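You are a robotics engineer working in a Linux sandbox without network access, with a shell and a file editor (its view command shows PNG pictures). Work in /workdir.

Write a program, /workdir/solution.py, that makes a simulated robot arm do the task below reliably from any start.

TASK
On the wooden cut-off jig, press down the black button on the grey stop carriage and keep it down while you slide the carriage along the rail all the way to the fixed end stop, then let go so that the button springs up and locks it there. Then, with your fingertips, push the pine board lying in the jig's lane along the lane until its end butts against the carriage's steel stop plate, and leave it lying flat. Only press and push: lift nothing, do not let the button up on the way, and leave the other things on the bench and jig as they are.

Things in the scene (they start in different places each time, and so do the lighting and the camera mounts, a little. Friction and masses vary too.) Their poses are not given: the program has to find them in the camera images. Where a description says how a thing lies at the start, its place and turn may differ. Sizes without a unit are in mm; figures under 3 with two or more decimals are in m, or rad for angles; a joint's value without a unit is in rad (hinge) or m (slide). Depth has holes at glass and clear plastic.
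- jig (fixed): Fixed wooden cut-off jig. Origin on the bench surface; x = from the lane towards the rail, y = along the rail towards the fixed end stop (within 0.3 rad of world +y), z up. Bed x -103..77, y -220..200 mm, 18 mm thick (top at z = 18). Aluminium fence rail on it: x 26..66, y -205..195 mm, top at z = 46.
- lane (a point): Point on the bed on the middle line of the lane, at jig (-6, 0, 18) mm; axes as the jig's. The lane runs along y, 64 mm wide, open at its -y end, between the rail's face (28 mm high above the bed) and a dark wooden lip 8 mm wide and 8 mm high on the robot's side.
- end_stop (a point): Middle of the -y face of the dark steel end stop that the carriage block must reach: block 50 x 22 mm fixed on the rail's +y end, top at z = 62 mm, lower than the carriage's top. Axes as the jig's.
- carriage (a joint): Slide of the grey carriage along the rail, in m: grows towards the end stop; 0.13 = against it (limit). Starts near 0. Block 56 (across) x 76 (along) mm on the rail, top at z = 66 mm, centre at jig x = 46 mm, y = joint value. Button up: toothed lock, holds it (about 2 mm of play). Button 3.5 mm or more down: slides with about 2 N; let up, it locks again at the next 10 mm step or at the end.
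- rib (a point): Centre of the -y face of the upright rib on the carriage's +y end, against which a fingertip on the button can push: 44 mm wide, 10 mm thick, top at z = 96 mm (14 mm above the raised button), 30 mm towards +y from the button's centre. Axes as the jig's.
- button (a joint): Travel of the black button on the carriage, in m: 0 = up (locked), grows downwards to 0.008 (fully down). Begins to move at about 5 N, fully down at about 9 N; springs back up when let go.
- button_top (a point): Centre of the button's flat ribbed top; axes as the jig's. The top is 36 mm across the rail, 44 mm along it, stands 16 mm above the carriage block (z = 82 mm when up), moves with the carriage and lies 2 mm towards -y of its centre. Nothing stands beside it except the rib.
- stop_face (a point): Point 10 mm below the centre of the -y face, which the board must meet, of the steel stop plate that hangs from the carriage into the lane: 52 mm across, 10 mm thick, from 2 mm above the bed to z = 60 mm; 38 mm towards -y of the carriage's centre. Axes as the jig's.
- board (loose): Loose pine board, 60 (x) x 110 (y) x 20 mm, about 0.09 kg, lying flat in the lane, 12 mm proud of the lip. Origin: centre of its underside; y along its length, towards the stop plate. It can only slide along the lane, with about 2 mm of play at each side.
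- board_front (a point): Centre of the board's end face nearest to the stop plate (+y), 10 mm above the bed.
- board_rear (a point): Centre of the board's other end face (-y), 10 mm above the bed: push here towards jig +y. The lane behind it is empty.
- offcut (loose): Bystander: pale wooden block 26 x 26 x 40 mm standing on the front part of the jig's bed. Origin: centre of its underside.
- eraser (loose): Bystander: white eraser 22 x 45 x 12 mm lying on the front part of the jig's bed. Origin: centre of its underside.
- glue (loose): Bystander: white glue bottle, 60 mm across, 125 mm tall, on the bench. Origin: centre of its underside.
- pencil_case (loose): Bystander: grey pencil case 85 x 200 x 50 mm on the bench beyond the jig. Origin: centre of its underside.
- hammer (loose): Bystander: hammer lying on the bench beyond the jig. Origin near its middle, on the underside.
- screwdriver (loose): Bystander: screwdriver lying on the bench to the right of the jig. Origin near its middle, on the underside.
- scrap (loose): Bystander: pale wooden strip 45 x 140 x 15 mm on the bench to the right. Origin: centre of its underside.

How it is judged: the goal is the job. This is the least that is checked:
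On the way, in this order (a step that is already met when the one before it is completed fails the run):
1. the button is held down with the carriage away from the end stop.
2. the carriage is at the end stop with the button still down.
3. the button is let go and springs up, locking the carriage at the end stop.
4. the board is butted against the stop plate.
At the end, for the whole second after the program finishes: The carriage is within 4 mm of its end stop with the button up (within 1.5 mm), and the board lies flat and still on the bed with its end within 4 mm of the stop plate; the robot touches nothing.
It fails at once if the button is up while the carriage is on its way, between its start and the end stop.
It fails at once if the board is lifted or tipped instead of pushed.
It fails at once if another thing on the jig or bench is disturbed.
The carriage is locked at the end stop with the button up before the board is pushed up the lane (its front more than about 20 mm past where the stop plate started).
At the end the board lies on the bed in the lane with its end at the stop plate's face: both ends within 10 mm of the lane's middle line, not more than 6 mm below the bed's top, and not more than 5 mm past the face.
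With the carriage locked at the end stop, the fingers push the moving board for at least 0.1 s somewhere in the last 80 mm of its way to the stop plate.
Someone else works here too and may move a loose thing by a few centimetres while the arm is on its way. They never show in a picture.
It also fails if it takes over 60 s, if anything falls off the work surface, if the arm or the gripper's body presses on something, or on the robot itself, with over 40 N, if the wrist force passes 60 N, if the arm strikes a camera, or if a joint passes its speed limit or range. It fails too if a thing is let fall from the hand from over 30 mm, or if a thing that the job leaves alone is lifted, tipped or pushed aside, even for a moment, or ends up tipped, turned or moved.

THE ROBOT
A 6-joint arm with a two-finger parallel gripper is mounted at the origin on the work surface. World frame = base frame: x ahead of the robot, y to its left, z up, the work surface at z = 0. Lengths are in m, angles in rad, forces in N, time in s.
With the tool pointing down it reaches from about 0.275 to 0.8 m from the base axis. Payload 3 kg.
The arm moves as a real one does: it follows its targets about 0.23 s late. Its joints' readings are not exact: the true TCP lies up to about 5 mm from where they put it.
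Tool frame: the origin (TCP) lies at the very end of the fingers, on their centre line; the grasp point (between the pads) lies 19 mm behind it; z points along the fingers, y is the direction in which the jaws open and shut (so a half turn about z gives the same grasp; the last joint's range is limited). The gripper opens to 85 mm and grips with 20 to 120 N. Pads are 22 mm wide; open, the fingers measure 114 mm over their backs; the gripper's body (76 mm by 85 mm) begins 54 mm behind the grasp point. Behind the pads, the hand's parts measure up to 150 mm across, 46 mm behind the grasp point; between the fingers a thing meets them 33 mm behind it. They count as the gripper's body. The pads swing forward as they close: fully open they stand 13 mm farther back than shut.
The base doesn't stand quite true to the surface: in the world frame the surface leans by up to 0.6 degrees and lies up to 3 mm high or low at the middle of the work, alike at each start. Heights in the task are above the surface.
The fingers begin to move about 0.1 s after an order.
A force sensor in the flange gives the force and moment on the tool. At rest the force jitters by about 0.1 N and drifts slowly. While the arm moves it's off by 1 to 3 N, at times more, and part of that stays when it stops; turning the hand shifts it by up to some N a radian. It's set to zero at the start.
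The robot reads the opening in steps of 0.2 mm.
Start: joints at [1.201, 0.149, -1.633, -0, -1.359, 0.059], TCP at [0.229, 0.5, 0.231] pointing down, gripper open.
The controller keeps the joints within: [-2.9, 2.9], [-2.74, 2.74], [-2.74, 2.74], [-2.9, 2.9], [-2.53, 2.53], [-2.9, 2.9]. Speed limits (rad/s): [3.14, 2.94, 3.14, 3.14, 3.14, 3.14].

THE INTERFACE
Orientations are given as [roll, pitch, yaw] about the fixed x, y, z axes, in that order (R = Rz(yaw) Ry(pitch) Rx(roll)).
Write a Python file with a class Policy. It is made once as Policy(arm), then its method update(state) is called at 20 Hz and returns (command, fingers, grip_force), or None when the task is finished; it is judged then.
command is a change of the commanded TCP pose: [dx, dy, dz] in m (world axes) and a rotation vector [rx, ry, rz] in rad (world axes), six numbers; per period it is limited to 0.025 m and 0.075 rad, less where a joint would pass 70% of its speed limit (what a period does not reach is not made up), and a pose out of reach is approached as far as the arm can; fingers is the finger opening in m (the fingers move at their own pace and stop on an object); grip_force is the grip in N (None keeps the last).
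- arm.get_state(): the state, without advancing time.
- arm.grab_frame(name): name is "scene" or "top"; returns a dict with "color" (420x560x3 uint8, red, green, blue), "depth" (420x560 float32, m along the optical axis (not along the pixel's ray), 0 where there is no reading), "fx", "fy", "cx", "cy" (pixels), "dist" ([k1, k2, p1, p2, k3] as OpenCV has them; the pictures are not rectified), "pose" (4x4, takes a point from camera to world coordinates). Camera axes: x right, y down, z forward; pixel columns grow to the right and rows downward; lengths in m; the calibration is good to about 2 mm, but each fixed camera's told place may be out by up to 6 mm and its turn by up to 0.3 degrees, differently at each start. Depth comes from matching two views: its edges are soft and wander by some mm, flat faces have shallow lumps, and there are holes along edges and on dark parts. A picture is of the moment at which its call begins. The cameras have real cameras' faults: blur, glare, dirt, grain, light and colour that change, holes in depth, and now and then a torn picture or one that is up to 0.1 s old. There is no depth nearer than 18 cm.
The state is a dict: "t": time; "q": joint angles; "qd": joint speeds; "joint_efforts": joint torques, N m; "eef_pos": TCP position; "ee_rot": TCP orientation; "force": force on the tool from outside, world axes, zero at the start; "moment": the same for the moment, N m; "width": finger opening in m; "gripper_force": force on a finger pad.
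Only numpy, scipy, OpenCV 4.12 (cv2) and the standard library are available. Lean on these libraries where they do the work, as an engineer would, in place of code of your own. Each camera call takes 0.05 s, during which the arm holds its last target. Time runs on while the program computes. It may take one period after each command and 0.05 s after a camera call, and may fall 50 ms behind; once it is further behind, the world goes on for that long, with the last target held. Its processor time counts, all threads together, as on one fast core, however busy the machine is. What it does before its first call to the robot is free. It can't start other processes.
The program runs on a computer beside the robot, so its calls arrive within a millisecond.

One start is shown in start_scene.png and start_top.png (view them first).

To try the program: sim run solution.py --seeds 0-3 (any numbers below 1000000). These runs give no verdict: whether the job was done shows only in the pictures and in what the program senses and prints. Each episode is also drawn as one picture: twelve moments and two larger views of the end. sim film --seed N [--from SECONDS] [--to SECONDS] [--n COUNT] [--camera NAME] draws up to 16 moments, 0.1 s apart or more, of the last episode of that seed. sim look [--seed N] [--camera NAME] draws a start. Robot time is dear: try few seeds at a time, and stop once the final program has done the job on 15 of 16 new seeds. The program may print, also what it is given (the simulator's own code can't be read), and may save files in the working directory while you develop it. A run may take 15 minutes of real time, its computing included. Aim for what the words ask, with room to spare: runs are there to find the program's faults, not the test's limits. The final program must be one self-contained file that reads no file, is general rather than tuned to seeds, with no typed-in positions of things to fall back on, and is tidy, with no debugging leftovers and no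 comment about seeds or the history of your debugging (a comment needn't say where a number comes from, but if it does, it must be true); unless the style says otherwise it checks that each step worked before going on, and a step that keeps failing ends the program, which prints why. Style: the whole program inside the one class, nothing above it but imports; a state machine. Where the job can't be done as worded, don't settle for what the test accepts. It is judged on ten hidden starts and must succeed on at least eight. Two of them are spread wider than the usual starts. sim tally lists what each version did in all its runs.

View /workdir/start_scene.png

View /workdir/start_top.png

```bash
cd /workdir; ls -la; sim --help; sim run --help; sim look --help; sim film --help; python3 -c "import matplotlib; print(matplotlib.__version__)"; nproc
```

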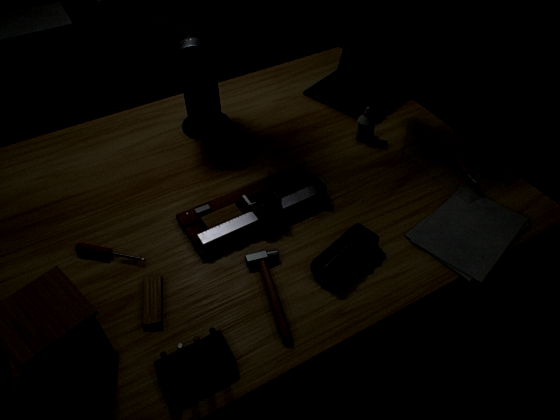

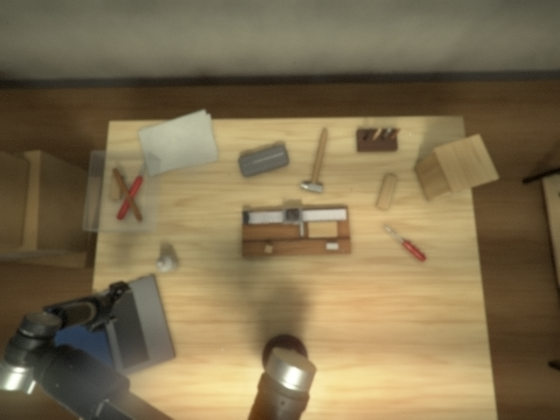

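```text
total 408
drwxr-xr-x  3 agent agent   4096 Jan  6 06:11 .
drwxr-xr-x 23 root  root    4096 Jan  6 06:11 ..
drwxr-xr-x  2 agent agent   4096 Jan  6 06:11 pics
-rw-r--r--  1 agent agent 141543 Jan  1  1970 start_scene.png
-rw-r--r--  1 agent agent 258448 Jan  1  1970 start_top.png
usage: sim [-h] {run,look,film,tally} ...

positional arguments:
  {run,look,film,tally}

options:
  -h, --help            show this help message and exit
usage: sim run [-h] [--seeds SEEDS] [--film] program

positional arguments:
  program

options:
  -h, --help     show this help message and exit
  --seeds SEEDS
  --film
usage: sim look [-h] [--seed SEED] [--camera CAMERA]

options:
  -h, --help       show this help message and exit
  --seed SEED
  --camera CAMERA
usage: sim film [-h] [--seed SEED] [--from START] [--to STOP] [--n N]
                [--camera CAMERA]

options:
  -h, --help       show this help message and exit
  --seed SEED
  --from START
  --to STOP
  --n N
  --camera CAMERA
4
Traceback (most recent call last):
  File "<string>", line 1, in <module>
    import matplotlib; print(matplotlib.__version__)
    ^^^^^^^^^^^^^^^^^
ModuleNotFoundError: No module named 'matplotlib'
```

```bash
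cd /workdir; mkdir -p data; cat > grab.py <<'E'
import numpy as np, pickle, glob
class Policy:
    def __init__(s, arm):
        s.arm=arm
    def update(s, st):
        fr={n:[s.arm.grab_frame(n) for i in range(6)] for n in ('scene','top')}
        k=len(glob.glob('data/g*.pkl'))
        pickle.dump((st,fr),open(f'data/g{k}.pkl','wb'))
        print(k,st)
        for n in fr:
            f=fr[n][0]; print(n,{a:f[a] for a in f if a not in('color','depth')})
        return None
E
time sim run grab.py --seeds 0-7; ls data pics
```

```text
seed 0: ran (1.9 s)
  peaks (forces smoothed over 0.04 s; joint_speed as a share of its limit): {'wrist_N': 0.02, 'joint_speed': 0.0}
  printed:
    2 {'t': 0.0, 'q': array([ 1.20088722e+00,  1.49606849e-01, -1.63352384e+00,  8.31223367e-05,
           -1.35949434e+00,  5.88756214e-02]), 'qd': array([ 6.13463551e-04, -2.20284419e-04, -1.53795587e-03, -1.73509572e-05,
            2.08950877e-04, -1.11195613e-04]), 'joint_efforts': array([ 1.21133264e-01, -2.54353045e+01,  2.52596189e+01, -7.52074977e-01,
           -4.64965282e-02,  2.40669284e-02]), 'eef_pos': array([0.22855896, 0.49999954, 0.23075939]), 'ee_rot': array([-3.14157229e+00,  1.03536585e-03,  1.14199414e+00]), 'force': array([0., 0., 0.]), 'moment': array([-5.76904774e-05, -8.11723448e-04,  4.91019955e-04]), 'gripper_force': 0.0, 'width': 0.085436}
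    scene {'fx': 467.80125, 'fy': 467.80125, 'cx': 279.5, 'cy': 209.5, 'dist': array([0., 0., 0., 0., 0.]), 'pose': array([[ 0.47238091,  0.64464638, -0.60107181,  1.35011091],
           [ 0.88134262, -0.33807638,  0.33005992, -0.44324813],
           [ 0.00956375, -0.68566421, -0.72785516,  1.03663844],
           [ 0.        ,  0.        ,  0.        ,  1.        ]])}
    top {'fx': 303.61333333333334, 'fy': 303.61333333333334, 'cx': 281.74, 'cy': 205.93, 'dist': array([0., 0., 0., 0., 0.]), 'pose': array([[-0.00728578, -0.98059708,  0.19589867,  0.34212235],
           [-0.99996852,  0.00776023,  0.00165447, -0.02379696],
           [-0.00314259, -0.19588045, -0.98062275,  1.19468792],
           [ 0.        ,  0.        ,  0.        ,  1.        ]])}
seed 1: ran (1.9 s)
  peaks (forces smoothed over 0.04 s; joint_speed as a share of its limit): {'wrist_N': 0.02, 'joint_speed': 0.0}
  printed:
    3 {'t': 0.0, 'q': array([ 1.20089861e+00,  1.49617279e-01, -1.63353971e+00,  7.17939131e-05,
           -1.35949112e+00,  5.89057244e-02]), 'qd': array([-0.00024294,  0.00038342, -0.0013553 ,  0.00044653,  0.00259206,
            0.00096939]), 'joint_efforts': array([ 1.34191159e-01, -2.55142655e+01,  2.52894216e+01, -7.43132551e-01,
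            2.00435978e-02,  5.60551995e-02]), 'eef_pos': array([0.22855434, 0.49999514, 0.23074641]), 'ee_rot': array([-3.14158473e+00,  1.05776098e-03,  1.14197779e+00]), 'force': array([0., 0., 0.]), 'moment': array([0.00940834, 0.00627186, 0.00354516]), 'gripper_force': 0.0, 'width': 0.085436}
    scene {'fx': 467.80125, 'fy': 467.80125, 'cx': 279.5, 'cy': 209.5, 'dist': array([0., 0., 0., 0., 0.]), 'pose': array([[ 0.49307445,  0.62291235, -0.60733664,  1.35304622],
           [ 0.86987949, -0.34201798,  0.35543406, -0.46447722],
           [ 0.01368422, -0.70356514, -0.71049901,  0.99817197],
           [ 0.        ,  0.        ,  0.        ,  1.        ]])}
    top {'fx': 303.61333333333334, 'fy': 303.61333333333334, 'cx': 281.74, 'cy': 205.93, 'dist': array([0., 0., 0., 0., 0.]), 'pose': array([[-0.04167448, -0.97809637,  0.20393805,  0.32453858],
           [-0.99902983,  0.04370111,  0.00544209, -0.0133256 ],
           [-0.01423521, -0.2035134 , -0.97896867,  1.2157331 ],
           [ 0.        ,  0.        ,  0.        ,  1.        ]])}
seed 2: ran (1.9 s)
  peaks (forces smoothed over 0.04 s; joint_speed as a share of its limit): {'wrist_N': 0.02, 'joint_speed': 0.0}
  printed:
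    1 {'t': 0.0, 'q': array([ 1.20091392e+00,  1.49617669e-01, -1.63353239e+00,  8.20610384e-05,
           -1.35950351e+00,  5.89148549e-02]), 'qd': array([-0.00039738, -0.00038979,  0.00048978,  0.0009449 ,  0.00199198,
           -0.00102182]), 'joint_efforts': array([  0.12134958, -25.56734401,  25.25726573,  -0.75327539,
            -0.04103269,  -0.0433943 ]), 'eef_pos': array([0.22854335, 0.4999989 , 0.2307493 ]), 'ee_rot': array([-3.14157504e+00,  1.06379467e-03,  1.14198183e+00]), 'force': array([0., 0., 0.]), 'moment': array([-0.00014443,  0.00136683,  0.00103071]), 'gripper_force': 0.0, 'width': 0.085436}
    scene {'fx': 467.80125, 'fy': 467.80125, 'cx': 279.5, 'cy': 209.5, 'dist': array([0., 0., 0., 0., 0.]), 'pose': array([[ 0.4709078 ,  0.63859207, -0.60864276,  1.3694716 ],
           [ 0.88213403, -0.34808777,  0.31729238, -0.43702305],
           [-0.0092407 , -0.68631995, -0.72724104,  1.02250885],
           [ 0.        ,  0.        ,  0.        ,  1.        ]])}
    top {'fx': 303.61333333333334, 'fy': 303.61333333333334, 'cx': 281.74, 'cy': 205.93, 'dist': array([0., 0., 0., 0., 0.]), 'pose': array([[ 0.01424922, -0.9798073 ,  0.19943574,  0.33594814],
           [-0.99962953, -0.01858492, -0.01988455,  0.00360389],
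           [ 0.02318952, -0.19907851, -0.97970914,  1.22116611],
           [ 0.        ,  0.        ,  0.        ,  1.        ]])}
seed 3: ran (1.9 s)
  peaks (forces smoothed over 0.04 s; joint_speed as a share of its limit): {'wrist_N': 0.02, 'joint_speed': 0.0}
  printed:
    0 {'t': 0.0, 'q': array([ 1.20090289e+00,  1.49615621e-01, -1.63354376e+00,  8.07676813e-05,
           -1.35947581e+00,  5.88997277e-02]), 'qd': array([-0.00060133,  0.00078388, -0.00016223,  0.00119143,  0.00099693,
           -0.00073099]), 'joint_efforts': array([ 7.09514211e-02, -2.56565211e+01,  2.52437000e+01, -6.85719800e-01,
           -1.26177599e-02, -8.65442706e-03]), 'eef_pos': array([0.22855074, 0.50000007, 0.23074488]), 'ee_rot': array([-3.14157521e+00,  1.04537162e-03,  1.14198619e+00]), 'force': array([0., 0., 0.]), 'moment': array([-0.00740666,  0.00116009,  0.00564628]), 'gripper_force': 0.0, 'width': 0.085436}
    scene {'fx': 467.80125, 'fy': 467.80125, 'cx': 279.5, 'cy': 209.5, 'dist': array([0., 0., 0., 0., 0.]), 'pose': array([[ 4.72126276e-01,  6.40953330e-01, -6.05207079e-01,
             1.36869087e+00],
           [ 8.81530203e-01, -3.42397009e-01,  3.25067361e-01,
            -4.52469726e-01],
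           [ 1.13191381e-03, -6.86981162e-01, -7.26674344e-01,
             1.02370664e+00],
           [ 0.00000000e+00,  0.00000000e+00,  0.00000000e+00,
             1.00000000e+00]])}
    top {'fx': 303.61333333333334, 'fy': 303.61333333333334, 'cx': 281.74, 'cy': 205.93, 'dist': array([0., 0., 0., 0., 0.]), 'pose': array([[ 0.02314479, -0.98524809,  0.1695598 ,  0.34897456],
           [-0.99967016, -0.0209197 ,  0.01489779, -0.01319866],
           [-0.01113088, -0.16984867, -0.98540729,  1.2220438 ],
           [ 0.        ,  0.        ,  0.        ,  1.        ]])}
seed 4: ran (1.9 s)
  peaks (forces smoothed over 0.04 s; joint_speed as a share of its limit): {'wrist_N': 0.02, 'joint_speed': 0.0}
  printed:
    4 {'t': 0.0, 'q': array([ 1.20090129e+00,  1.49617759e-01, -1.63353560e+00,  8.98932932e-05,
           -1.35948875e+00,  5.88989519e-02]), 'qd': array([-1.41177331e-04,  4.58371114e-04, -6.50012089e-04, -5.47234270e-05,
            6.69980499e-04,  1.83393672e-04]), 'joint_efforts': array([  0.11084826, -25.61406455,  25.24343033,  -0.7293963 ,
            -0.09488395,  -0.03297035]), 'eef_pos': array([0.22854857, 0.49999992, 0.23074727]), 'ee_rot': array([-3.14156671e+00,  1.05281226e-03,  1.14198345e+00]), 'force': array([0., 0., 0.]), 'moment': array([ 0.00131388, -0.0024574 ,  0.01149943]), 'gripper_force': 0.0, 'width': 0.085436}
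    scene {'fx': 467.80125, 'fy': 467.80125, 'cx': 279.5, 'cy': 209.5, 'dist': array([0., 0., 0., 0., 0.]), 'pose': array([[ 0.46893848,  0.62787848, -0.62118058,  1.36626333],
           [ 0.88322877, -0.33488153,  0.32827016, -0.42738538],
           [-0.00190813, -0.70258307, -0.71159917,  1.02345859],
           [ 0.        ,  0.        ,  0.        ,  1.        ]])}
    top {'fx': 303.61333333333334, 'fy': 303.61333333333334, 'cx': 281.74, 'cy': 205.93, 'dist': array([0., 0., 0., 0., 0.]), 'pose': array([[ 9.30415108e-02, -9.74335547e-01,  2.04971998e-01,
             3.25582245e-01],
           [-9.95661793e-01, -9.08555980e-02,  2.00712235e-02,
            -2.64446471e-02],
           [-9.33253042e-04, -2.05950244e-01, -9.78562019e-01,
             1.21906282e+00],
           [ 0.00000000e+00,  0.00000000e+00,  0.00000000e+00,
             1.00000000e+00]])}
seed 5: ran (1.9 s)
  peaks (forces smoothed over 0.04 s; joint_speed as a share of its limit): {'wrist_N': 0.02, 'joint_speed': 0.0}
  printed:
    5 {'t': 0.0, 'q': array([ 1.20090374e+00,  1.49605691e-01, -1.63353856e+00,  6.34120382e-05,
           -1.35948659e+00,  5.88846516e-02]), 'qd': array([ 0.00033069,  0.00147213, -0.00090153, -0.00060727,  0.00162326,
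           -0.00013067]), 'joint_efforts': array([  0.11680442, -25.72442653,  25.18311787,  -0.70164258,
            -0.11104541,   0.02801474]), 'eef_pos': array([0.22855516, 0.49999782, 0.23075374]), 'ee_rot': array([-3.14159187e+00,  1.04003725e-03,  1.14200576e+00]), 'force': array([0., 0., 0.]), 'moment': array([-0.01106694, -0.00389237, -0.00094416]), 'gripper_force': 0.0, 'width': 0.085436}
    scene {'fx': 467.80125, 'fy': 467.80125, 'cx': 279.5, 'cy': 209.5, 'dist': array([0., 0., 0., 0., 0.]), 'pose': array([[ 0.47101099,  0.64445771, -0.60234783,  1.35649481],
           [ 0.88190973, -0.32885633,  0.33777025, -0.45538499],
           [ 0.01959274, -0.69030991, -0.72324847,  1.0224771 ],
           [ 0.        ,  0.        ,  0.        ,  1.        ]])}
    top {'fx': 303.61333333333334, 'fy': 303.61333333333334, 'cx': 281.74, 'cy': 205.93, 'dist': array([0., 0., 0., 0., 0.]), 'pose': array([[-0.01606899, -0.98128398,  0.19189462,  0.3345247 ],
           [-0.99980414,  0.01355166, -0.01442361, -0.00143976],
           [ 0.01155317, -0.19208881, -0.98130954,  1.20688867],
           [ 0.        ,  0.        ,  0.        ,  1.        ]])}
seed 6: ran (1.9 s)
  peaks (forces smoothed over 0.04 s; joint_speed as a share of its limit): {'wrist_N': 0.02, 'joint_speed': 0.0}
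  printed:
    7 {'t': 0.0, 'q': array([ 1.20088620e+00,  1.49603822e-01, -1.63353897e+00,  7.58851820e-05,
           -1.35950729e+00,  5.89128905e-02]), 'qd': array([-0.00067532,  0.00123285, -0.00020652, -0.00015251,  0.00084483,
            0.00027579]), 'joint_efforts': array([ 9.21239367e-02, -2.56204200e+01,  2.52532817e+01, -6.72967033e-01,
            1.65955246e-02,  2.69066385e-02]), 'eef_pos': array([0.22855785, 0.49998887, 0.23075396]), 'ee_rot': array([-3.14158086e+00,  1.05996412e-03,  1.14195736e+00]), 'force': array([0., 0., 0.]), 'moment': array([ 0.00136883, -0.00740617,  0.00510683]), 'gripper_force': 0.0, 'width': 0.085436}
    scene {'fx': 467.80125, 'fy': 467.80125, 'cx': 279.5, 'cy': 209.5, 'dist': array([0., 0., 0., 0., 0.]), 'pose': array([[ 0.48405834,  0.63611866, -0.60086652,  1.35180099],
           [ 0.87498863, -0.34474936,  0.33991584, -0.44901079],
           [ 0.00907846, -0.69029047, -0.7234754 ,  1.02915797],
           [ 0.        ,  0.        ,  0.        ,  1.        ]])}
    top {'fx': 303.61333333333334, 'fy': 303.61333333333334, 'cx': 281.74, 'cy': 205.93, 'dist': array([0., 0., 0., 0., 0.]), 'pose': array([[ 1.25935771e-02, -9.83569266e-01,  1.80091366e-01,
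             3.61682473e-01],
           [-9.99919972e-01, -1.21706087e-02,  3.45342820e-03,
            -2.74490859e-02],
           [-1.20486431e-03, -1.80120444e-01, -9.83643825e-01,
             1.20927288e+00],
           [ 0.00000000e+00,  0.00000000e+00,  0.00000000e+00,
             1.00000000e+00]])}
seed 7: ran (1.9 s)
  peaks (forces smoothed over 0.04 s; joint_speed as a share of its limit): {'wrist_N': 0.02, 'joint_speed': 0.0}
  printed:
    6 {'t': 0.0, 'q': array([ 1.20089037e+00,  1.49618147e-01, -1.63354140e+00,  5.90414998e-05,
           -1.35948866e+00,  5.88883372e-02]), 'qd': array([-0.00049967,  0.00021189, -0.00023232,  0.0006096 ,  0.00226848,
           -0.00082706]), 'joint_efforts': array([  0.10928471, -25.55252979,  25.2044753 ,  -0.61554121,
            -0.08717202,  -0.08375988]), 'eef_pos': array([0.22856222, 0.49999197, 0.23074573]), 'ee_rot': array([3.14158815e+00, 1.05711766e-03, 1.14198962e+00]), 'force': array([0., 0., 0.]), 'moment': array([ 0.00872762, -0.00304208, -0.00805825]), 'gripper_force': 0.0, 'width': 0.085436}
    scene {'fx': 467.80125, 'fy': 467.80125, 'cx': 279.5, 'cy': 209.5, 'dist': array([0., 0., 0., 0., 0.]), 'pose': array([[ 0.50297531,  0.61686102, -0.60539105,  1.34450425],
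           [ 0.86418709, -0.37029252,  0.34068186, -0.46024145],
           [-0.01401841, -0.69452569, -0.71933132,  0.99749962],
           [ 0.        ,  0.        ,  0.        ,  1.        ]])}
    top {'fx': 303.61333333333334, 'fy': 303.61333333333334, 'cx': 281.74, 'cy': 205.93, 'dist': array([0., 0., 0., 0., 0.]), 'pose': array([[ 0.11456689, -0.97133547,  0.20828305,  0.321394  ],
           [-0.99341277, -0.11251515,  0.02171205, -0.02267571],
           [ 0.00234531, -0.20939853, -0.97782757,  1.1996925 ],
           [ 0.        ,  0.        ,  0.        ,  1.        ]])}
8 run
data:
g0.pkl
g1.pkl
g2.pkl
g3.pkl
g4.pkl
g5.pkl
g6.pkl
g7.pkl

pics:

real	0m36.858s
user	0m0.043s
sys	0m0.024s
```

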